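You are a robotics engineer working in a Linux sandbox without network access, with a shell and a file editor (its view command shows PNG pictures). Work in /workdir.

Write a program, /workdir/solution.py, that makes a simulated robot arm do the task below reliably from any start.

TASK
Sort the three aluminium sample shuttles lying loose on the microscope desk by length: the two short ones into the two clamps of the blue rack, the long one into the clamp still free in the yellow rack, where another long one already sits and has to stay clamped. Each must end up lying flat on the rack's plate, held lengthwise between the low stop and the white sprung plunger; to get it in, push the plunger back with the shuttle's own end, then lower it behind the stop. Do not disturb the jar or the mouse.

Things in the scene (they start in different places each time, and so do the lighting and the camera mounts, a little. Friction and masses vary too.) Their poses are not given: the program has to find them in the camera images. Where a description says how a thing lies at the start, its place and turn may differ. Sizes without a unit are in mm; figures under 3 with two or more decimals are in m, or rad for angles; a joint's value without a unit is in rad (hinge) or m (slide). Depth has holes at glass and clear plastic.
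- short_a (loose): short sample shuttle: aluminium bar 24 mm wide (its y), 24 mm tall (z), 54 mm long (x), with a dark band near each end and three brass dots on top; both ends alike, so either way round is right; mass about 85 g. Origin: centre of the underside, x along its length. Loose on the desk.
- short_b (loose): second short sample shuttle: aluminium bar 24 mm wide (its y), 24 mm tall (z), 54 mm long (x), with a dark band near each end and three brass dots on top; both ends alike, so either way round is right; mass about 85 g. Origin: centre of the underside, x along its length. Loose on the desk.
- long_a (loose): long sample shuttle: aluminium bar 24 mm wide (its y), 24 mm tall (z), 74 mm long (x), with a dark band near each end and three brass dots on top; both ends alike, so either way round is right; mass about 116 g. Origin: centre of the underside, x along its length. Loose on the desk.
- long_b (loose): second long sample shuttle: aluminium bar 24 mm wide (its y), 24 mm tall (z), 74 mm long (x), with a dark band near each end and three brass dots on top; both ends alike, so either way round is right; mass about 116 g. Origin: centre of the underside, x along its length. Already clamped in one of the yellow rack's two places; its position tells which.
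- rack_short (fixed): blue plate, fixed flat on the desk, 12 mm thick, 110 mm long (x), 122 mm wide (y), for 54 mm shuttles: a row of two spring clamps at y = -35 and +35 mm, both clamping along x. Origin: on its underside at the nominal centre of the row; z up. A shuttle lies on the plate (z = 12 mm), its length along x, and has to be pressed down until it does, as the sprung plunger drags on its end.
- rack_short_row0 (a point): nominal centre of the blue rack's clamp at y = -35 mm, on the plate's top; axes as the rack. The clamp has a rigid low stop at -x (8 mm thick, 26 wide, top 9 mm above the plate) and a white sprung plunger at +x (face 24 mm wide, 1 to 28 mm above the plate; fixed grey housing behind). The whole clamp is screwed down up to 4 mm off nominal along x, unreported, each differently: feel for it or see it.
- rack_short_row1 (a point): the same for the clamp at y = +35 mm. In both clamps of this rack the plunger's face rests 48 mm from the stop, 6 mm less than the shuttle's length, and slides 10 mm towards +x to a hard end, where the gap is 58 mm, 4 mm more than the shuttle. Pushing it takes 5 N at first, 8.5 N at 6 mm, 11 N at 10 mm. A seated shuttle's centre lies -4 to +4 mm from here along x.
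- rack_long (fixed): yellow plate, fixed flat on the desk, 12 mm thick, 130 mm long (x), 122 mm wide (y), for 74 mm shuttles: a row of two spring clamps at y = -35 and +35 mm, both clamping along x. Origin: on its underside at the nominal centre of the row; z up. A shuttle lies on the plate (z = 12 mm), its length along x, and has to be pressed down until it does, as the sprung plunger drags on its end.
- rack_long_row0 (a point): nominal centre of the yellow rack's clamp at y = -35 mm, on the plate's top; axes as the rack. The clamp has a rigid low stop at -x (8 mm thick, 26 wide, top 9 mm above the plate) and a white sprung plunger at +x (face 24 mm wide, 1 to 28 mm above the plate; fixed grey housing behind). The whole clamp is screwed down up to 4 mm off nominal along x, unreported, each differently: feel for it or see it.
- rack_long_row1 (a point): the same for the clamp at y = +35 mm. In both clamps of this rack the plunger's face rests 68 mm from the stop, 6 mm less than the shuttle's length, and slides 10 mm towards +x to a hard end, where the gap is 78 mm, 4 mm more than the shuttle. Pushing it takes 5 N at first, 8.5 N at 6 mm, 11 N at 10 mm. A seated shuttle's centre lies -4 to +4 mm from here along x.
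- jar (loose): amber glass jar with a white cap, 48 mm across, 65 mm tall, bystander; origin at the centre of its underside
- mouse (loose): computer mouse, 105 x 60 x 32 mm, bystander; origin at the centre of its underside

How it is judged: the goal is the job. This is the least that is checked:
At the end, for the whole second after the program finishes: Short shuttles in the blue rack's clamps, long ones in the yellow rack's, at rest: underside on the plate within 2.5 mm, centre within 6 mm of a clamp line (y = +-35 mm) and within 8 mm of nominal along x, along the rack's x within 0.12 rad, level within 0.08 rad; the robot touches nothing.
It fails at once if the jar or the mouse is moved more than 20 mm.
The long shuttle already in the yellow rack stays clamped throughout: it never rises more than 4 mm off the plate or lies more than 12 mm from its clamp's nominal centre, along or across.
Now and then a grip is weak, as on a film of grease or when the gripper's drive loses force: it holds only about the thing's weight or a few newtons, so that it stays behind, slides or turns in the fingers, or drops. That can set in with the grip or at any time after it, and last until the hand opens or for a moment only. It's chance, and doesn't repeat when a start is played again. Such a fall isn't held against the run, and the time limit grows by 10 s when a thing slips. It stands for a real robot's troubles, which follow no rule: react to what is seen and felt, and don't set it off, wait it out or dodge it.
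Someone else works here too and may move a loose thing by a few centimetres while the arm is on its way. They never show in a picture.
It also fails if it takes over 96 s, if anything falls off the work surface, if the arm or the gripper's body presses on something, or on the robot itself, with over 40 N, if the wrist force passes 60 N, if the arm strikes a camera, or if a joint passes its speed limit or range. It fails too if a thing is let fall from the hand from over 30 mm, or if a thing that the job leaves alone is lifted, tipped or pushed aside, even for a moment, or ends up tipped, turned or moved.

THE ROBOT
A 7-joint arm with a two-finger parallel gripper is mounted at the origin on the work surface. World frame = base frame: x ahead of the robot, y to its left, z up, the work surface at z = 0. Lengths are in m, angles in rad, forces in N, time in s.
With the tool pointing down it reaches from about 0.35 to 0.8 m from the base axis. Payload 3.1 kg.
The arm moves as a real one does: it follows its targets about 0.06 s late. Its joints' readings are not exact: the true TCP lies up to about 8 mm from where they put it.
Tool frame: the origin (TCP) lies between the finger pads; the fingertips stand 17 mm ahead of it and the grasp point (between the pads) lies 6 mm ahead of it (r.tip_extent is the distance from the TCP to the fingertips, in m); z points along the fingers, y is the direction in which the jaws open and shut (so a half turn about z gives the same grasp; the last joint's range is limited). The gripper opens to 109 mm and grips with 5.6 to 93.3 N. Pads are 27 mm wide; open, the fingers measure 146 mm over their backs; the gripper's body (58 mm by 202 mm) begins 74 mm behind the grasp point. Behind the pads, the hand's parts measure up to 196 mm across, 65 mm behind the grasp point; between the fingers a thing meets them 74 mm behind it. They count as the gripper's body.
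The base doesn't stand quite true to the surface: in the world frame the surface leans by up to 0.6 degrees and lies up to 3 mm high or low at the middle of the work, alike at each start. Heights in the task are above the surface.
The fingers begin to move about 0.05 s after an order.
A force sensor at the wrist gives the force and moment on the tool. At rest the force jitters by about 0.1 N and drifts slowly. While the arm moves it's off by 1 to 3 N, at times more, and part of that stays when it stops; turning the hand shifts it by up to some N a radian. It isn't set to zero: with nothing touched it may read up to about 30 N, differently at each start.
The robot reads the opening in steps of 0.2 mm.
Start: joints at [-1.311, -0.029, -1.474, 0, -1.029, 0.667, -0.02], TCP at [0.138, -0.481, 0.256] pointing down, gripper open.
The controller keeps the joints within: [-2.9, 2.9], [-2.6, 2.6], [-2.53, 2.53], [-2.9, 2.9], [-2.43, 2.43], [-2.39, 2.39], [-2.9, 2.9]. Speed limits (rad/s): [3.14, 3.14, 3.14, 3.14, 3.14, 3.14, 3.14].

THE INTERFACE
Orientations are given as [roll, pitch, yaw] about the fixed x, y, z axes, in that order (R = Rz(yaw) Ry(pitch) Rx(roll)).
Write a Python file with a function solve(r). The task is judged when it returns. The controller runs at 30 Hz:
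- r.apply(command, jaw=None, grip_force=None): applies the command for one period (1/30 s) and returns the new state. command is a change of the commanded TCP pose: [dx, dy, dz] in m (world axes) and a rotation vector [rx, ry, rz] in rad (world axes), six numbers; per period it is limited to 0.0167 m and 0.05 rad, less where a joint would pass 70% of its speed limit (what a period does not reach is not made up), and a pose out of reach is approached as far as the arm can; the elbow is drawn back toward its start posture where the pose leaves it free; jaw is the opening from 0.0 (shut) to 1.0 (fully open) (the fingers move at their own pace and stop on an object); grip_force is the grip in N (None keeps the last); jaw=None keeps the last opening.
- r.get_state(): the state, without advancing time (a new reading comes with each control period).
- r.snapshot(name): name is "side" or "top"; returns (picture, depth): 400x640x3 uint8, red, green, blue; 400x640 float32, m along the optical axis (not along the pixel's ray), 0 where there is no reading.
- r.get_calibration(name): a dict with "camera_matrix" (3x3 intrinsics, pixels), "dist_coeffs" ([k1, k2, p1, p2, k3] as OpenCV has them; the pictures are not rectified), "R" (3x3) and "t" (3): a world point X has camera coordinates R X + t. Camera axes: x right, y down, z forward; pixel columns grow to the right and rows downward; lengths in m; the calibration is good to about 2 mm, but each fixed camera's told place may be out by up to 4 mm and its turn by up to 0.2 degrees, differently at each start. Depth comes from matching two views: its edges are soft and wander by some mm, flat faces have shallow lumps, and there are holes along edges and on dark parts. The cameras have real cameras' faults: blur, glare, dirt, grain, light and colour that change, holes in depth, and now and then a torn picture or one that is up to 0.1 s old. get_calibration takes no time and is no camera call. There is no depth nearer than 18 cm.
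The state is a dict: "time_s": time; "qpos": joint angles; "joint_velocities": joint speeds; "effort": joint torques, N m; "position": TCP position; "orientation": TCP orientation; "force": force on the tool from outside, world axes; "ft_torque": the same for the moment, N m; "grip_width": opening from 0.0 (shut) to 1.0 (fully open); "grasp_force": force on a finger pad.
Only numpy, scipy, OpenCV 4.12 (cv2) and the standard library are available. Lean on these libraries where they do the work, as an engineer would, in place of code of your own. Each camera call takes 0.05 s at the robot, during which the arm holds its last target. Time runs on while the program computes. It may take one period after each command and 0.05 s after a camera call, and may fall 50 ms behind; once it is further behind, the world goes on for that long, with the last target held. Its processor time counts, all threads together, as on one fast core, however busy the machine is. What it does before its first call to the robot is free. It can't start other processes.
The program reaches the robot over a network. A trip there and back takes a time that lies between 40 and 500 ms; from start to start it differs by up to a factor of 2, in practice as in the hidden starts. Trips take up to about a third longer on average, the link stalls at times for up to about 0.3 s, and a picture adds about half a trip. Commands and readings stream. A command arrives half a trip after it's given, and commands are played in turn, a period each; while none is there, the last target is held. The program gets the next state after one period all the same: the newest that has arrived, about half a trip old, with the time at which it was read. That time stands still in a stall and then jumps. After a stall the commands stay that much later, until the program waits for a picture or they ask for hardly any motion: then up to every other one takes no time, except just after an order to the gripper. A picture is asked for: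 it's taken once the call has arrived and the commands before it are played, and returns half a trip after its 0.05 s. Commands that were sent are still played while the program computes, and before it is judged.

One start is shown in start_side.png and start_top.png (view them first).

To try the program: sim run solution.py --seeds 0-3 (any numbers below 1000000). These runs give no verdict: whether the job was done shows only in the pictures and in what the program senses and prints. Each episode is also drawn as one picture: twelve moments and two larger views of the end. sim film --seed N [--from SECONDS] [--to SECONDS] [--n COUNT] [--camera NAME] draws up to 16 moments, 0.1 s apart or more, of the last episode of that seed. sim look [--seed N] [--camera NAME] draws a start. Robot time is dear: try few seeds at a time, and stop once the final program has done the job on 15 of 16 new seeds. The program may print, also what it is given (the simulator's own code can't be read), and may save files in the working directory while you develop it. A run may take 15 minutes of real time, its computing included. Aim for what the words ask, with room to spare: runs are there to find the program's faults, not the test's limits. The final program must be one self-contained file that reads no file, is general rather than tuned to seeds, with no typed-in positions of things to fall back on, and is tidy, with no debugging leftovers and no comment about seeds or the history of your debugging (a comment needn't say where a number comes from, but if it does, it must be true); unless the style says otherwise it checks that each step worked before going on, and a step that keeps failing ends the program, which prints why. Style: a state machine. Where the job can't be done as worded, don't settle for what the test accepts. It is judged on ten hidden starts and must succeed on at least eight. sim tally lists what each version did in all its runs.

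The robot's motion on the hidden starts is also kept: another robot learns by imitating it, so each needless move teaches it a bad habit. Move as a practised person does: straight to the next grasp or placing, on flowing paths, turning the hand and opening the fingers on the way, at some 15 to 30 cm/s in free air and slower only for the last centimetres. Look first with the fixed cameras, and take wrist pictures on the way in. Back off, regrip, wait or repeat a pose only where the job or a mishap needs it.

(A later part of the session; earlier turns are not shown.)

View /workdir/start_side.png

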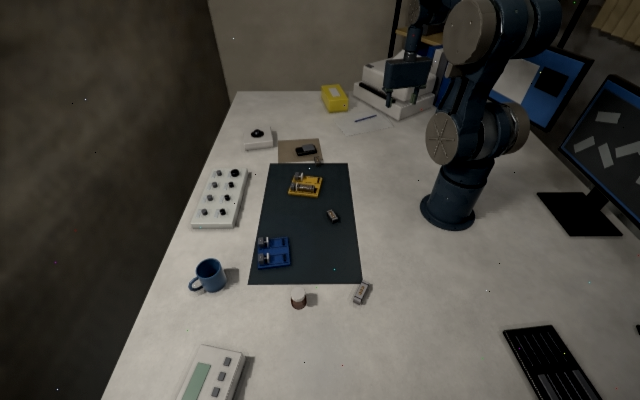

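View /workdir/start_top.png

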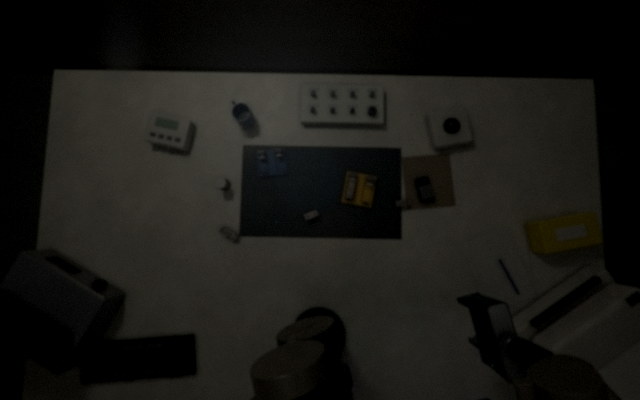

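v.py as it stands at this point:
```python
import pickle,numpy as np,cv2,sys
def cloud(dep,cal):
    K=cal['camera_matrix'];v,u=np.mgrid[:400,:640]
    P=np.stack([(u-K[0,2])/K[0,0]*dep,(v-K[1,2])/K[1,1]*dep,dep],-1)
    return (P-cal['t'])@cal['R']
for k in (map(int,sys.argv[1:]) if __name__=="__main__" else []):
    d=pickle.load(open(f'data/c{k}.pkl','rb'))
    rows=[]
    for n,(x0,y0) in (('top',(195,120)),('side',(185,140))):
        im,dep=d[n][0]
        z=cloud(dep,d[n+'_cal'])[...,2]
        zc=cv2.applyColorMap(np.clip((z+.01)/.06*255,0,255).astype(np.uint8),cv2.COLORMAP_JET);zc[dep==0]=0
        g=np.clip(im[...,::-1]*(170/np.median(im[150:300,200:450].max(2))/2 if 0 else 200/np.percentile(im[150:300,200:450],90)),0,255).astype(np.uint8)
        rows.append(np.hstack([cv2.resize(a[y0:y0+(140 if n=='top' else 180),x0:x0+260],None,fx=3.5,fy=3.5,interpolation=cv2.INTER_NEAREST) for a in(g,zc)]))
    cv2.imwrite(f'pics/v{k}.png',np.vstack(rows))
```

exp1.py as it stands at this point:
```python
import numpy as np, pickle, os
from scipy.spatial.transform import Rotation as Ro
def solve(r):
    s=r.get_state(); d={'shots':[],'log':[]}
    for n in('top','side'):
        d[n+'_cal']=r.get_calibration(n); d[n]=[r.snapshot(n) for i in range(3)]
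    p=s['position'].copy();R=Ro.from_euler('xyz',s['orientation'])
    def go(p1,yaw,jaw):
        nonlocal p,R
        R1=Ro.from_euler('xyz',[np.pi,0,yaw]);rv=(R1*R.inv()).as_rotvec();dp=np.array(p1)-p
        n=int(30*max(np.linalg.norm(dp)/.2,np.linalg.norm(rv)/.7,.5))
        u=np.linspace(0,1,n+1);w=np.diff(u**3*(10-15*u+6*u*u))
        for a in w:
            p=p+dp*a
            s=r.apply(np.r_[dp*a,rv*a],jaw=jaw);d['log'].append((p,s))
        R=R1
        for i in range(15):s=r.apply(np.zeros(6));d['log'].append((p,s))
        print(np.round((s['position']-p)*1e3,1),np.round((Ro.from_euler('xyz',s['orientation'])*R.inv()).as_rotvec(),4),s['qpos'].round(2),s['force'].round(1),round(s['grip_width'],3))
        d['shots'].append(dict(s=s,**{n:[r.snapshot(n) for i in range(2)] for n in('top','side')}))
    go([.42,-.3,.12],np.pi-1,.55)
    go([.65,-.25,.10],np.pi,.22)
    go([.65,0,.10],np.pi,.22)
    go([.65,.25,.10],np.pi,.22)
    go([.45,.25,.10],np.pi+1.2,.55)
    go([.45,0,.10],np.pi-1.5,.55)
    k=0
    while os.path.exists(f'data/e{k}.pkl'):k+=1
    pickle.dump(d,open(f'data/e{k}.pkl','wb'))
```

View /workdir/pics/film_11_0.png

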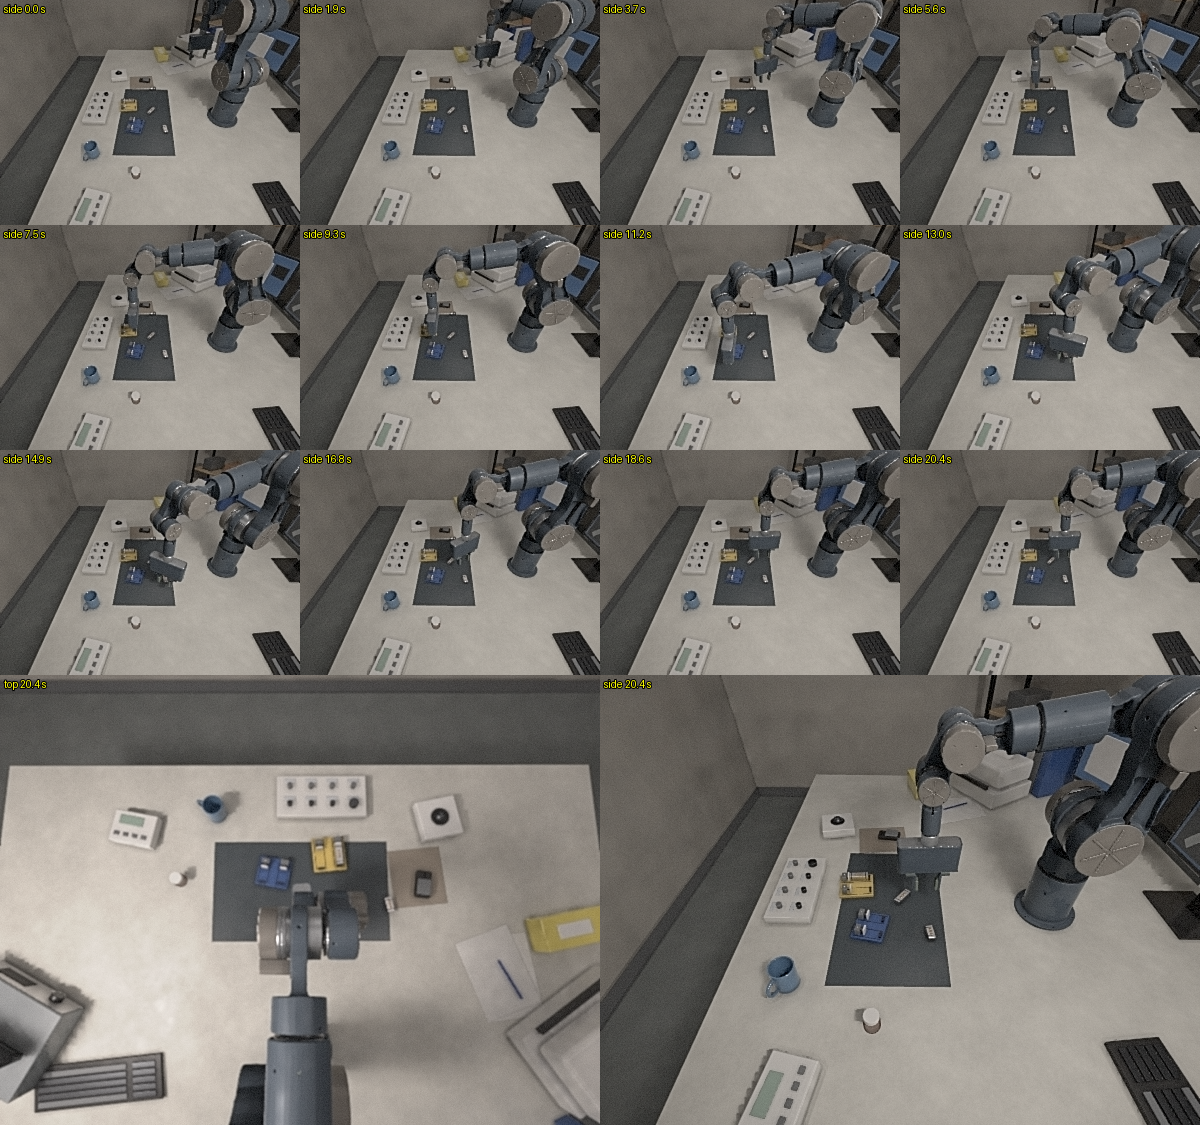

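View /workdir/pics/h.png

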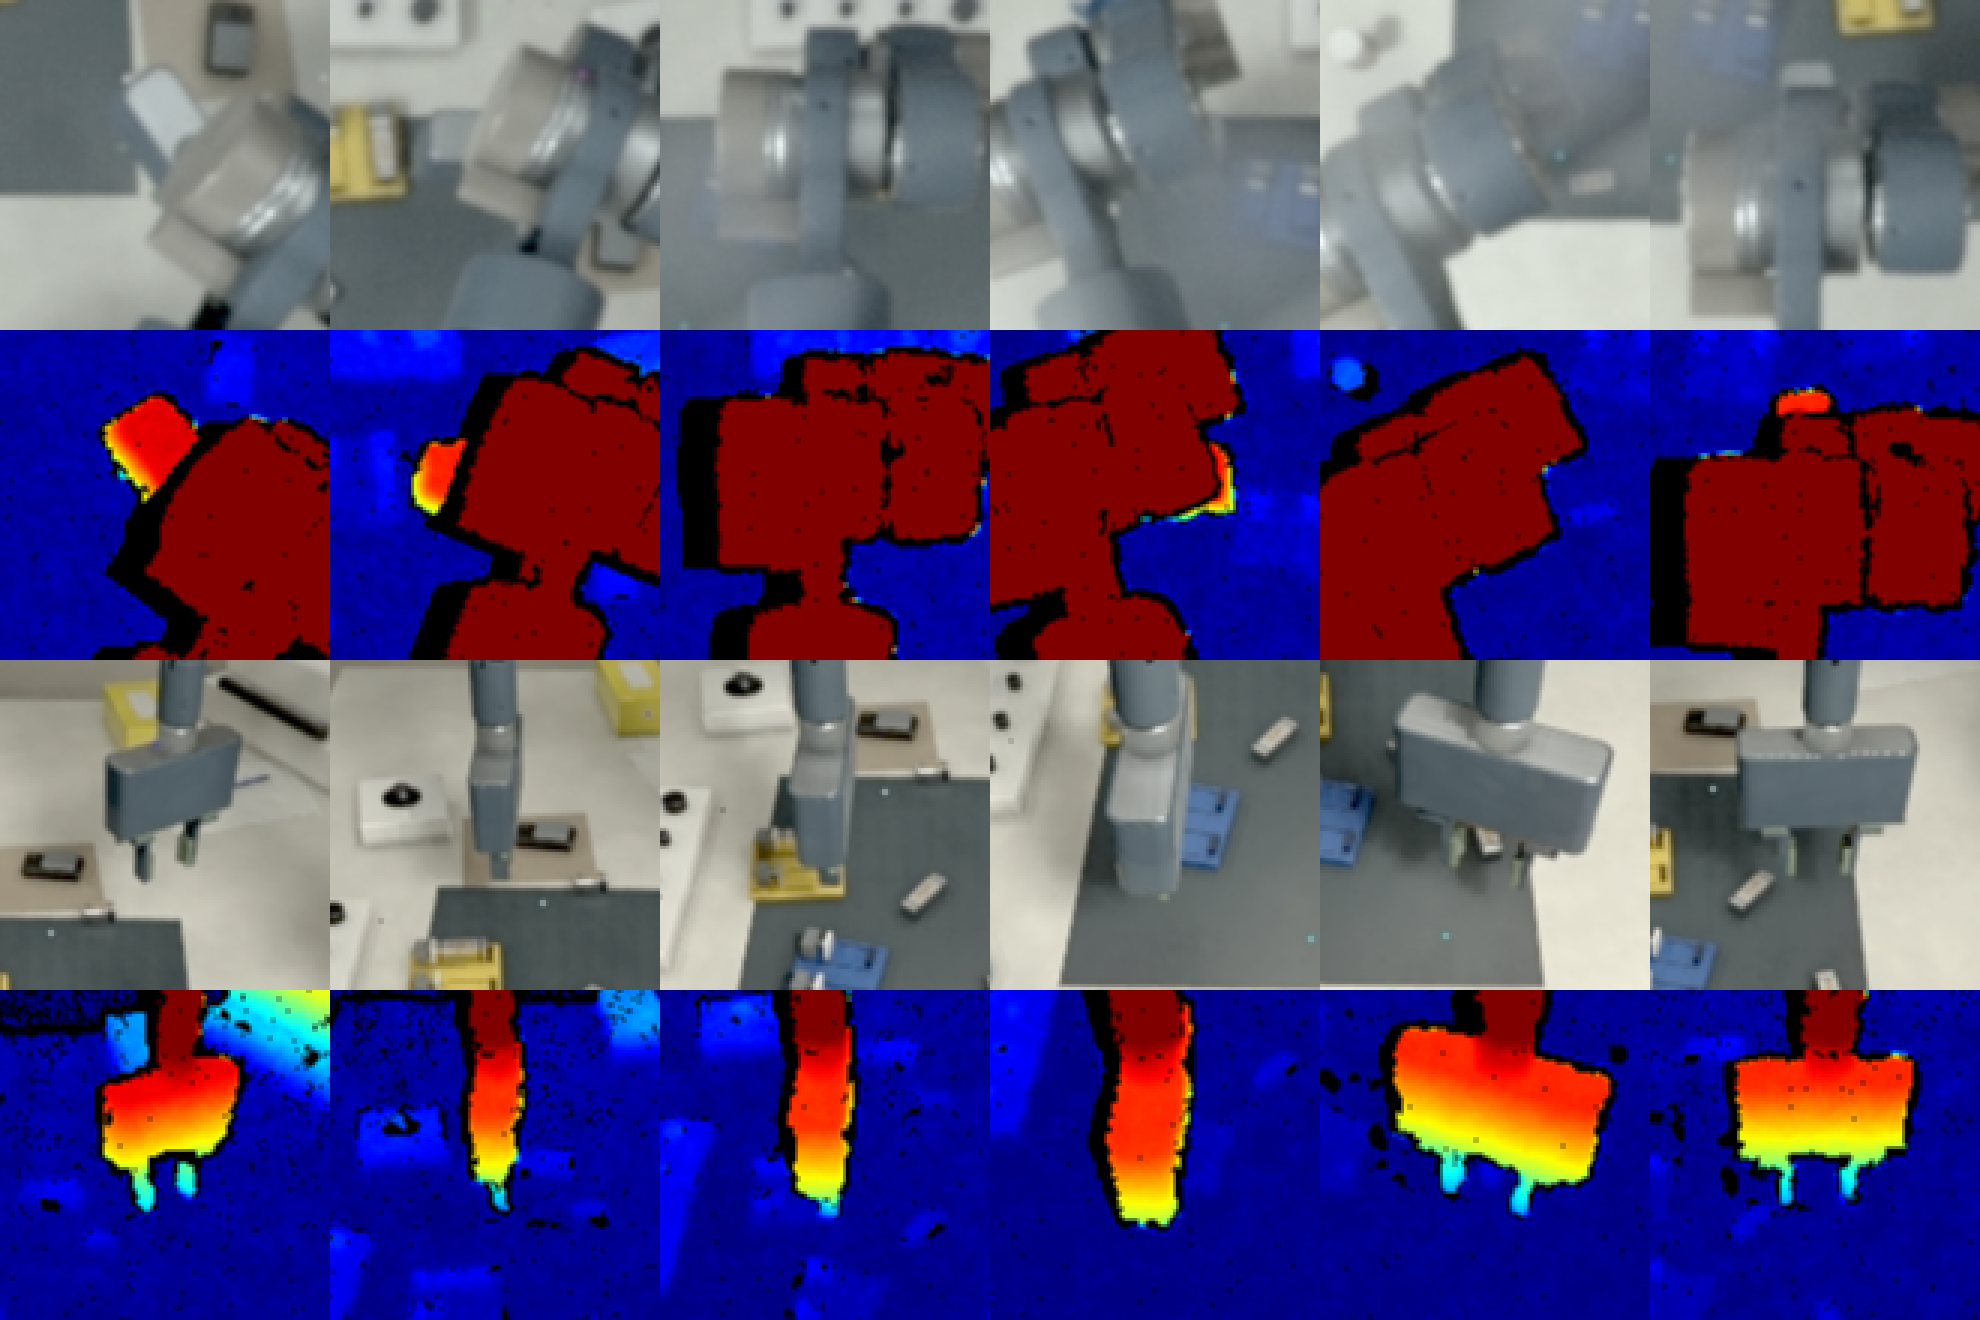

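```bash
cd /workdir; cat > v4.py <<'E'
import pickle,numpy as np,cv2,sys
from v import cloud
d=pickle.load(open('data/e0.pkl','rb'))
for p,s in d['log'][:70:4]:print(round(s['time_s'],3),((s['position']-p)*1e3).round(1),s['qpos'].round(3),s['force'].round(1))
rows=[]
for k in (0,2,9):
    d=pickle.load(open(f'data/c{k}.pkl','rb'));row=[]
    for n,(x0,y0) in (('top',(195,110)),('side',(185,130))):
        D=np.array([b for a,b in d[n]]);dep=D.sum(0)/np.maximum((D>0).sum(0),1)
        P=cloud(dep,d[n+'_cal']);m=(dep>0)&(P[...,0]>.28)&(P[...,0]<.78)&(abs(P[...,1])<.5)&(abs(P[...,2])<.03)
        A=np.c_[P[m][:,0]-.55,P[m][:,1],np.ones(m.sum())];z=P[m][:,2];w=np.ones(len(z),bool)
        for t in(.01,.006,.004,.004):c=np.linalg.lstsq(A[w],z[w],rcond=None)[0];w=abs(A@c-z)<t
        print(k,n,c.round(4),(A@c-z)[w].std())
        z=P[...,2]-(P[...,0]-.55)*c[0]-P[...,1]*c[1]-c[2]
        zc=cv2.applyColorMap(np.clip((z+.008)/.04*255,0,255).astype(np.uint8),cv2.COLORMAP_JET);zc[dep==0]=0
        row.append(cv2.resize(zc[y0:y0+170,x0:x0+260],None,fx=3,fy=3,interpolation=cv2.INTER_NEAREST))
    rows.append(np.hstack(row))
cv2.imwrite('pics/o.png',np.vstack(rows))
E
python3 v4.py
```

View /workdir/pics/o.png

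```text
1.017 [-0.   0.2 -0.2] [-1.311e+00 -2.200e-02 -1.486e+00  1.000e-03 -1.031e+00  6.670e-01
 -2.000e-02] [ 2.3  4.6 -7.9]
1.15 [-2.1 -1.   0.7] [-1.311e+00 -2.200e-02 -1.487e+00  1.000e-03 -1.032e+00  6.670e-01
 -2.000e-02] [ 2.4  4.7 -7.9]
1.283 [-9.4 -6.2  5.1] [-1.309e+00 -2.300e-02 -1.487e+00  1.000e-03 -1.032e+00  6.660e-01
 -1.800e-02] [ 1.   5.  -8.3]
1.417 [-17.8 -16.5  14.9] [-1.290e+00 -3.500e-02 -1.494e+00  1.000e-03 -1.031e+00  6.560e-01
 -7.000e-03] [ 1.   4.  -7.3]
1.55 [-26.5 -23.   20.9] [-1.25  -0.051 -1.52   0.    -1.033  0.638  0.015] [ 1.3  4.7 -7.2]
1.675 [-36.1 -28.7  25.3] [-1.193 -0.065 -1.555  0.    -1.035  0.615  0.046] [ 1.2  3.8 -7.5]
1.817 [-39.5 -29.5  26.8] [-1.107 -0.077 -1.598  0.    -1.034  0.584  0.095] [ 1.3  5.  -8.3]
1.95 [-40.8 -30.1  27.8] [-1.012 -0.077 -1.633 -0.    -1.024  0.556  0.15 ] [ 3.   4.7 -8.4]
2.083 [-37.9 -28.6  27.5] [-0.913 -0.062 -1.654 -0.002 -1.007  0.531  0.207] [ 2.1  4.6 -7.8]
2.217 [-32.2 -24.4  24.4] [-0.821 -0.031 -1.662 -0.003 -0.985  0.513  0.259] [ 1.7  4.3 -7.8]
2.35 [-24.6 -18.1  19.4] [-0.744  0.007 -1.66  -0.004 -0.961  0.502  0.302] [ 2.8  5.3 -8.6]
2.483 [-15.3 -11.8  14.4] [-0.688  0.042 -1.65  -0.006 -0.941  0.497  0.333] [ 2.6  5.  -8.5]
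2.608 [-7.3 -7.1 10.7] [-0.655  0.066 -1.641 -0.007 -0.928  0.494  0.351] [ 2.8  5.4 -8.6]
2.75 [-0.4 -5.8  9.3] [-0.641  0.078 -1.634 -0.009 -0.92   0.493  0.36 ] [ 2.6  5.2 -8.2]
2.883 [ 0.6 -6.5  9.8] [-0.641  0.079 -1.632 -0.009 -0.919  0.493  0.361] [ 1.8  4.3 -7.8]
3.008 [ 0.7 -6.5  9.8] [-0.641  0.079 -1.631 -0.009 -0.919  0.493  0.361] [ 1.9  4.7 -7.8]
3.15 [ 0.8 -6.6  9.9] [-0.641  0.079 -1.631 -0.009 -0.919  0.493  0.361] [ 2.2  4.7 -8.1]
3.933 [ 0.9 -6.7  9.8] [-0.641  0.08  -1.631 -0.009 -0.919  0.493  0.361] [ 2.   4.7 -8.1]
0 top [ 0.0007 -0.0085 -0.0006] 0.0018157641862988237
0 side [-0.0029 -0.0081 -0.0049] 0.0016257382157773654
2 top [-0.0012 -0.0099 -0.0105] 0.0018362394425896795
2 side [-0.0014 -0.0072 -0.0042] 0.0017045738509921665
9 top [-0.0005 -0.0081 -0.0013] 0.001853216325085461
9 side [-0.002  -0.011  -0.0013] 0.001693064767638438
```

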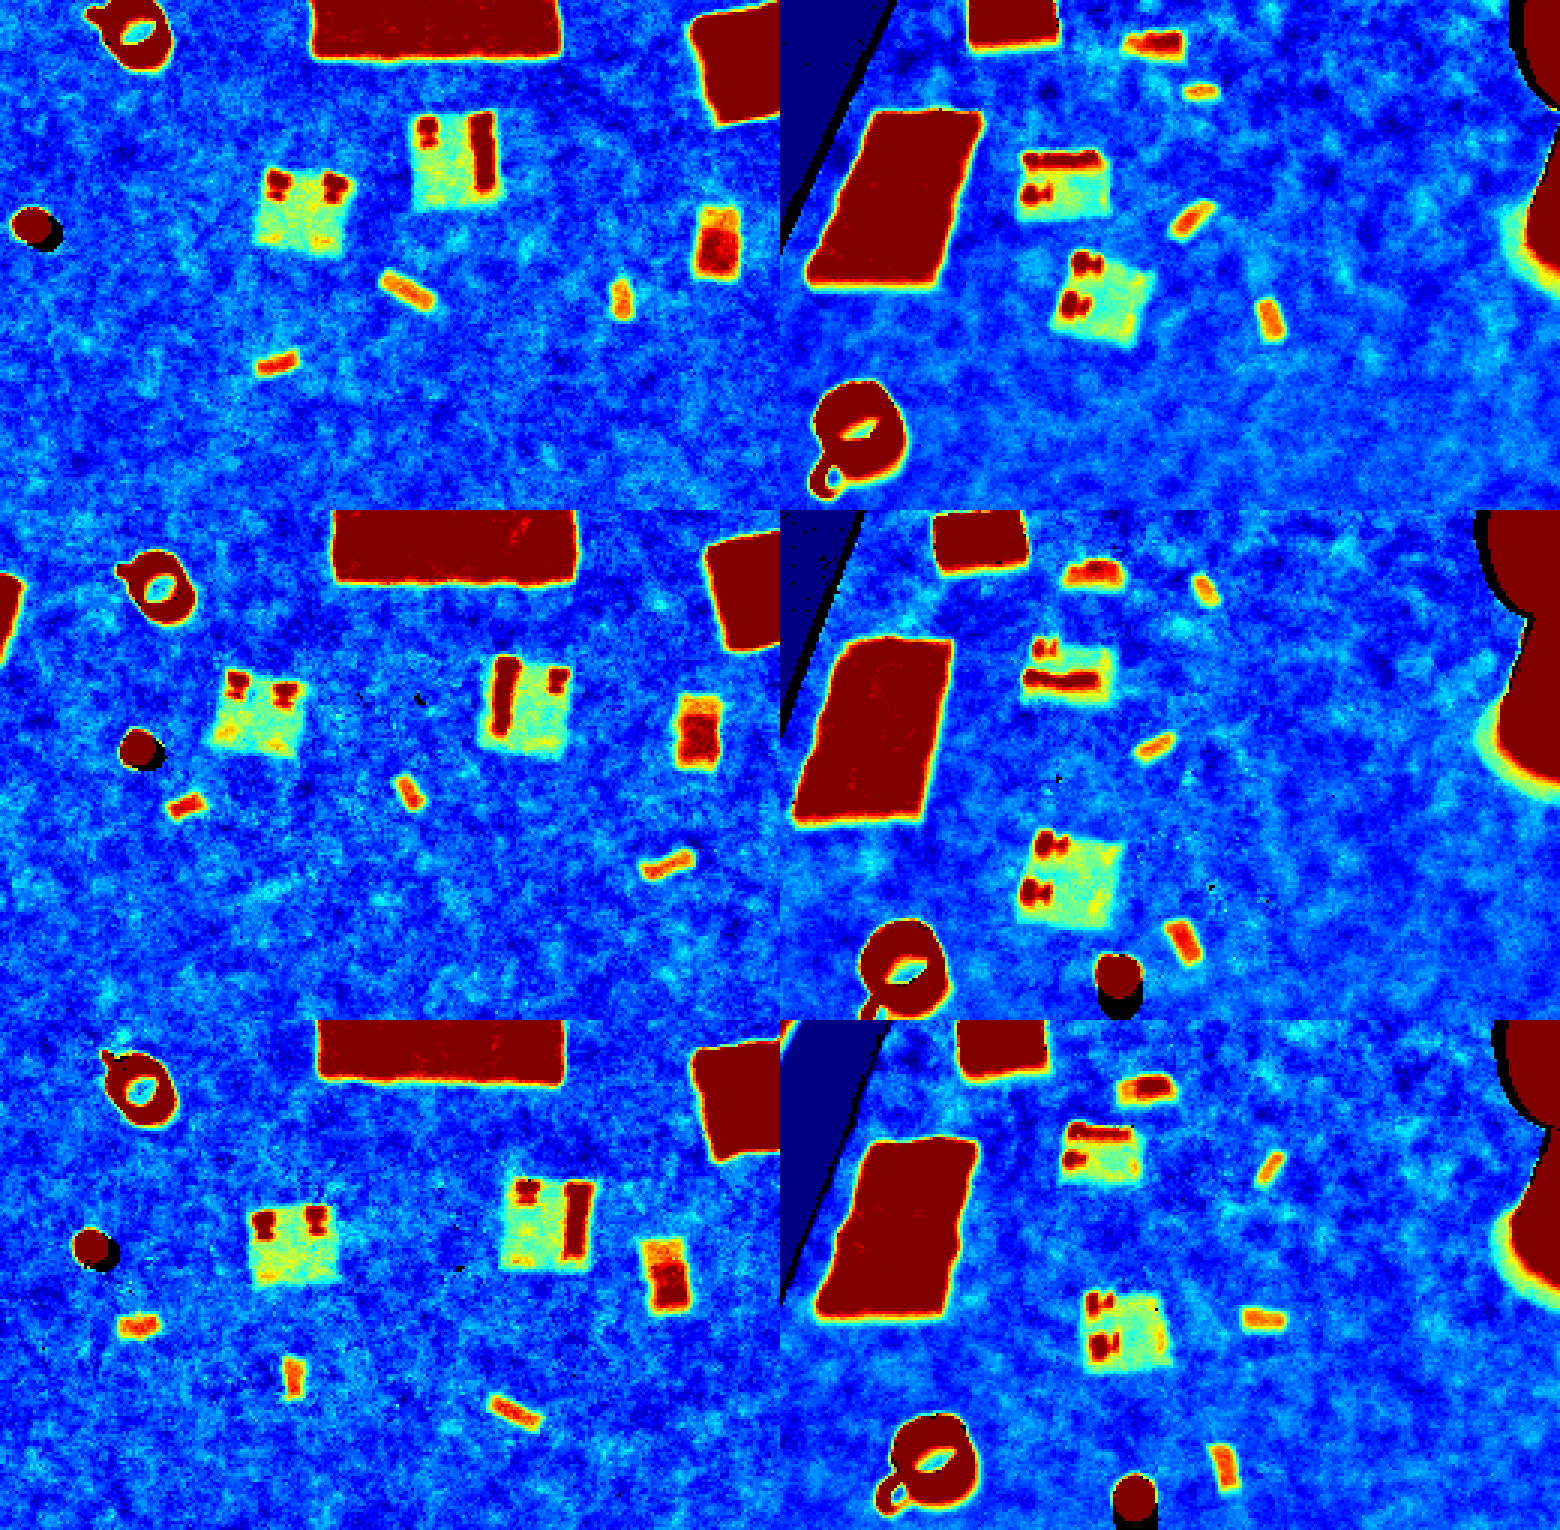

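```bash
cd /workdir; sim run exp1.py --seeds 1-2 | grep -v '^ *\['; cat > v5.py <<'E'
import pickle,numpy as np,cv2,sys
from v import cloud
from scipy.spatial.transform import Rotation as Ro
d=pickle.load(open('data/e0.pkl','rb'))
img=np.zeros((900,1500,3),np.uint8)
cols=[(255,0,0),(0,255,0),(0,0,255),(255,255,0),(0,255,255),(255,0,255)]
for sh,c in zip(d['shots'],cols):
    R=Ro.from_euler('xyz',sh['s']['orientation']).as_matrix()
    for im,dep in sh['side']:
        Q=(cloud(dep,d['side_cal'])[dep>0]-sh['s']['position'])@R
        Q=Q[(abs(Q[:,0])<.08)&(abs(Q[:,1])<.13)&(Q[:,2]<.03)&(Q[:,2]>-.33)]
        for q in Q:
            cv2.circle(img,(int(350+q[1]*2500),int(820+q[2]*2500)),1,c,-1)
            cv2.circle(img,(int(850+q[0]*2500),int(820+q[2]*2500)),1,c,-1)
            if -.15<q[2]<-.08: cv2.circle(img,(int(1250+q[0]*2500),int(400+q[1]*2500)),1,c,-1)
for z in range(0,330,20):cv2.putText(img,str(z),(0,int(820-z*2.5)),0,.4,(255,255,255));cv2.line(img,(30,int(820-z*2.5)),(1050,int(820-z*2.5)),(60,60,60))
cv2.imwrite('pics/o.png',img)
E
python3 v5.py
```

View /workdir/pics/o.png

```text
seed 1: ran (19.64 s)
  peaks (forces smoothed over 0.04 s; joint_speed as a share of its limit): {'wrist_N': 4.12, 'joint_speed': 0.38}
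  printed:
seed 2: ran (20.6 s)
  peaks (forces smoothed over 0.04 s; joint_speed as a share of its limit): {'wrist_N': 12.91, 'joint_speed': 0.38}; upsets: ['short_a was moved 19 mm at 2.2 s']
  printed:
seed 1 drawn, picture: /workdir/pics/film_13_1.png
seed 2 drawn, picture: /workdir/pics/film_13_2.png
2 run
```

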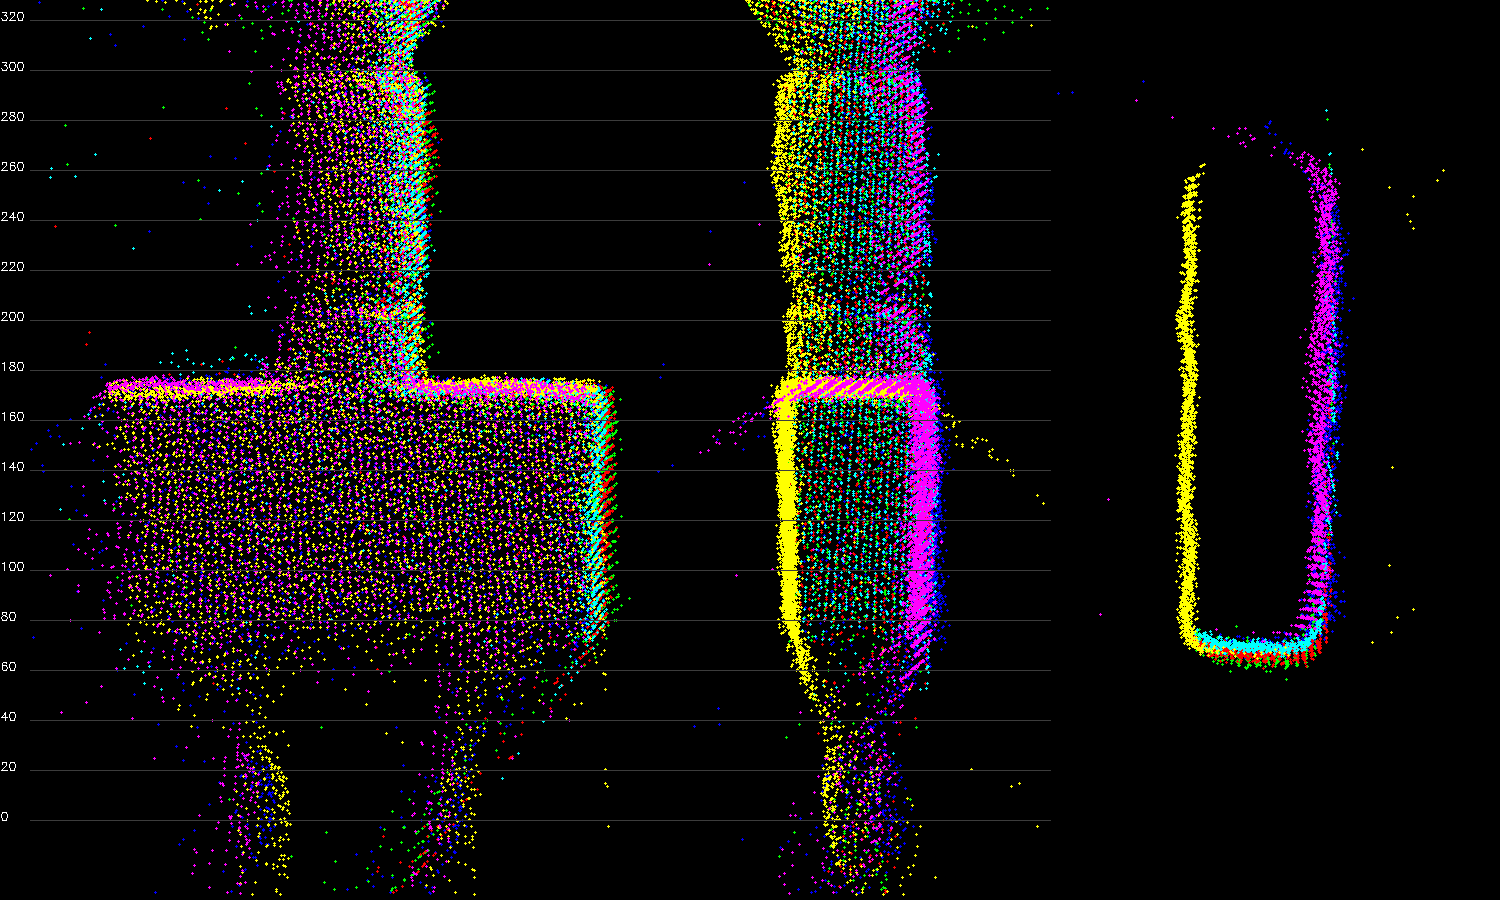

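```bash
cd /workdir; cat > h.py <<'E'
import pickle,numpy as np,cv2,sys
from v import cloud
from scipy.spatial.transform import Rotation as Ro
from scipy.optimize import least_squares
def sdf(Q,g):
    hx,hy,top,rr,rc=g
    q=np.stack([abs(Q[:,0])-hx,abs(Q[:,1])-hy,-Q[:,2]-top],1)+rr
    b=np.linalg.norm(np.maximum(q,0),axis=1)+np.minimum(q.max(1),0)-rr
    return np.where(Q[:,2]<-.2,np.hypot(Q[:,0],Q[:,1])-rc,b)
S=[]
for k in range(3):
  d=pickle.load(open(f'data/e{k}.pkl','rb'))
  for sh in d['shots']:
    R=Ro.from_euler('xyz',sh['s']['orientation']).as_matrix()
    for im,dep in sh['side']:
        ok=(cv2.dilate(dep,np.ones((5,5)))-cv2.erode(dep,np.ones((5,5)))<.04)&(dep>0)
        Q=(cloud(dep,d['side_cal'])[ok]-sh['s']['position'])@R
        rad=np.hypot(Q[:,0],Q[:,1])
        Q=Q[((abs(Q[:,0])<.045)&(abs(Q[:,1])<.12)&(Q[:,2]<-.085)&(Q[:,2]>-.19)&((rad>.042)|(Q[:,2]>-.16)))|((rad<.045)&(Q[:,2]<-.212)&(Q[:,2]>-.288))]
        S.append((k,sh['s']['position'],R,Q))
def fit(g,rot=False):
    out=[];cost=0
    for k,p,R,Q in S:
        f=least_squares(lambda t:sdf(Q-t[:3]@R-(np.cross(t[3:]@R,Q) if rot else 0),g),np.zeros(6 if rot else 3),loss='soft_l1',f_scale=.002,x_scale=.001);out.append((f.x,f.fun.std()));cost+=f.cost
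    return out
g=np.array([.029,.101,.173,.008,.030])
n=len(S)
from scipy.sparse import lil_matrix
def res(x):return np.concatenate([sdf(Q-x[5+3*i:8+3*i]@R,np.r_[x[:2],.173,x[3:5]]) for i,(k,p,R,Q) in enumerate(S)])
f=least_squares(res,np.r_[g,np.zeros(3*n)],loss='soft_l1',f_scale=.002,x_scale=.001,max_nfev=12);print(f.x[:5]);g=np.r_[f.x[:2],.173,f.x[3:5]]
for (k,p,R,Q),(t,s),(t2,s2) in zip(S,fit(g),fit(g,True)):print(k,p.round(2),len(Q),(t*1e3).round(1),round(s*1e3,2),(t2*1e3).round(1))
E
python3 h.py
```

```text
[ 0.02374476  0.09623675  0.14528001 -0.03367341  0.02522472]
0 [ 0.42 -0.31  0.13] 740 [-4.2  6.3 -1.2] 3.34 [ -5.4   9.2  -1.5  16.8  10.4 -41.8]
0 [ 0.42 -0.31  0.13] 731 [-4.   5.9 -0.6] 2.87 [ -4.4   6.8  -0.7   4.6   2.3 -16.3]
0 [ 0.65 -0.26  0.11] 317 [ 0.7  5.  -2.5] 2.77 [  5.3   7.7  -3.4  15.5 -23.1 -26.9]
0 [ 0.65 -0.26  0.11] 297 [-1.9  6.  -4.4] 2.64 [ 13.4   7.3  -3.8   6.4 -63.2 -11.5]
0 [ 0.65 -0.01  0.11] 558 [-4.1  5.2 -1.3] 2.53 [ -6.9   4.6  -1.3  -0.9   9.4 -54.3]
0 [ 0.65 -0.01  0.11] 437 [-2.8  4.9 -1.6] 1.93 [ -9.1   6.9  -2.7  13.7  20.7 -58.4]
0 [0.65 0.24 0.11] 864 [-3.7  3.  -0.4] 1.9 [ -0.8   1.6   0.2  -7.5 -12.  -15.5]
0 [0.65 0.24 0.11] 898 [-4.6  3.3 -0.7] 1.62 [ -7.4   1.5  -0.3  -7.1   9.4 -50.7]
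0 [0.45 0.24 0.11] 1757 [-2.3  2.7  0.7] 1.76 [ -1.8   0.3   0.7 -12.1   6.6 -13.1]
0 [0.45 0.24 0.11] 1670 [-2.6  2.8 -0.2] 1.84 [-6.6  1.5 -0.4 -9.5 26.7 -2.9]
0 [ 0.45 -0.01  0.11] 1159 [-0.5  4.8  0.3] 2.74 [ -2.1   5.1   0.6   1.1   5.5 -34.1]
0 [ 0.45 -0.01  0.11] 1098 [-0.5  5.   0.3] 2.79 [ -6.4   5.1   0.    1.2  22.8 -16.9]
1 [ 0.42 -0.31  0.13] 596 [ 2.7  6.2 -2.3] 3.05 [  3.    5.6  -2.4  -4.2  -5.3 -10.4]
1 [ 0.42 -0.31  0.13] 562 [ 4.   5.7 -2.5] 3.25 [  6.4   4.5  -2.8  -9.9 -21.5 -18.2]
1 [ 0.65 -0.26  0.11] 346 [ 6.7  5.3 -0.9] 2.45 [ -6.4   7.6  -1.7  11.2  47.9 -77.3]
1 [ 0.65 -0.26  0.11] 228 [ 6.2  5.1 -1.7] 2.81 [ 21.3   3.3  -0.7 -10.  -66.3  11.9]
1 [ 0.65 -0.01  0.11] 558 [ 5.1  7.  -2.6] 2.57 [ 13.5   9.4  -3.4  12.6 -34.2  36.2]
1 [ 0.65 -0.01  0.11] 560 [ 5.7  7.  -2.1] 2.11 [  2.4   8.3  -2.7   7.3  11.7 -17. ]
1 [0.65 0.24 0.11] 736 [ 2.8  4.6 -2.5] 1.78 [ -1.2   3.6  -2.   -5.4  14.5 -45. ]
1 [0.65 0.24 0.11] 757 [ 3.9  5.3 -2.1] 2.03 [ -0.6   5.5  -2.2   1.3  17.3 -20. ]
1 [0.45 0.24 0.11] 1623 [ 4.2  3.2 -2.8] 1.78 [  4.8   1.8  -2.8  -7.6  -0.6 -12.3]
1 [0.45 0.24 0.11] 1449 [ 3.2  4.  -3.2] 1.67 [ 4.5  2.3 -3.2 -8.1 -2.  -8.5]
1 [ 0.45 -0.01  0.11] 1102 [ 9.   5.  -2.6] 3.02 [  3.9   5.1  -2.4   0.8  20.6 -12.8]
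1 [ 0.45 -0.01  0.11] 1063 [ 5.3  4.7 -0.6] 2.69 [  3.    3.3  -0.5  -9.3   6.  -21.2]
2 [ 0.42 -0.31  0.13] 507 [-3.6 11.6  6.5] 3.08 [ -1.1  13.2   6.5   6.7 -14.9 -28.7]
2 [ 0.42 -0.31  0.13] 337 [-5.5 11.   6.4] 3.25 [ -0.7  16.8   4.2  28.2 -12.6  -9. ]
2 [ 0.65 -0.26  0.11] 216 [2.1 7.7 2.7] 2.5 [ -6.2   4.7   4.2 -18.5  38.  -33.8]
2 [ 0.65 -0.26  0.11] 145 [-3.8  9.6  3.5] 2.39 [ 23.6  11.    4.5   1.6 -97.6 126.9]
2 [ 0.65 -0.01  0.11] 288 [-4.6  8.1  2.7] 1.75 [-3.3  7.3  3.1 -4.6 -3.7 25.7]
2 [ 0.65 -0.01  0.11] 259 [ 1.  10.2  3.3] 1.98 [ -7.8  12.4   1.7  18.   26.1 -52.2]
2 [0.65 0.24 0.11] 609 [-4.3  7.8  2.4] 1.67 [ -5.7   5.6   3.   -8.7   5.6 -17. ]
2 [0.65 0.24 0.11] 629 [-3.7  6.4  2.3] 1.95 [ -3.6   2.    3.7 -19.1  -2.1 -25.9]
2 [0.45 0.24 0.11] 978 [-2.2  5.3  3.7] 1.85 [ -4.1   4.8   3.6  -3.6  11.2 -13.5]
2 [0.45 0.24 0.11] 914 [-2.   5.8  3.8] 1.84 [ -5.    5.7   3.2  -1.8  12.4 -12. ]
2 [ 0.45 -0.01  0.11] 651 [0.3 9.8 3.4] 2.35 [-1.1  8.5  3.6 -7.3  3.1 -9.7]
2 [ 0.45 -0.01  0.11] 650 [0.9 9.9 3.7] 2.97 [ -2.    8.9   3.4  -3.1  10.1 -33.8]
```

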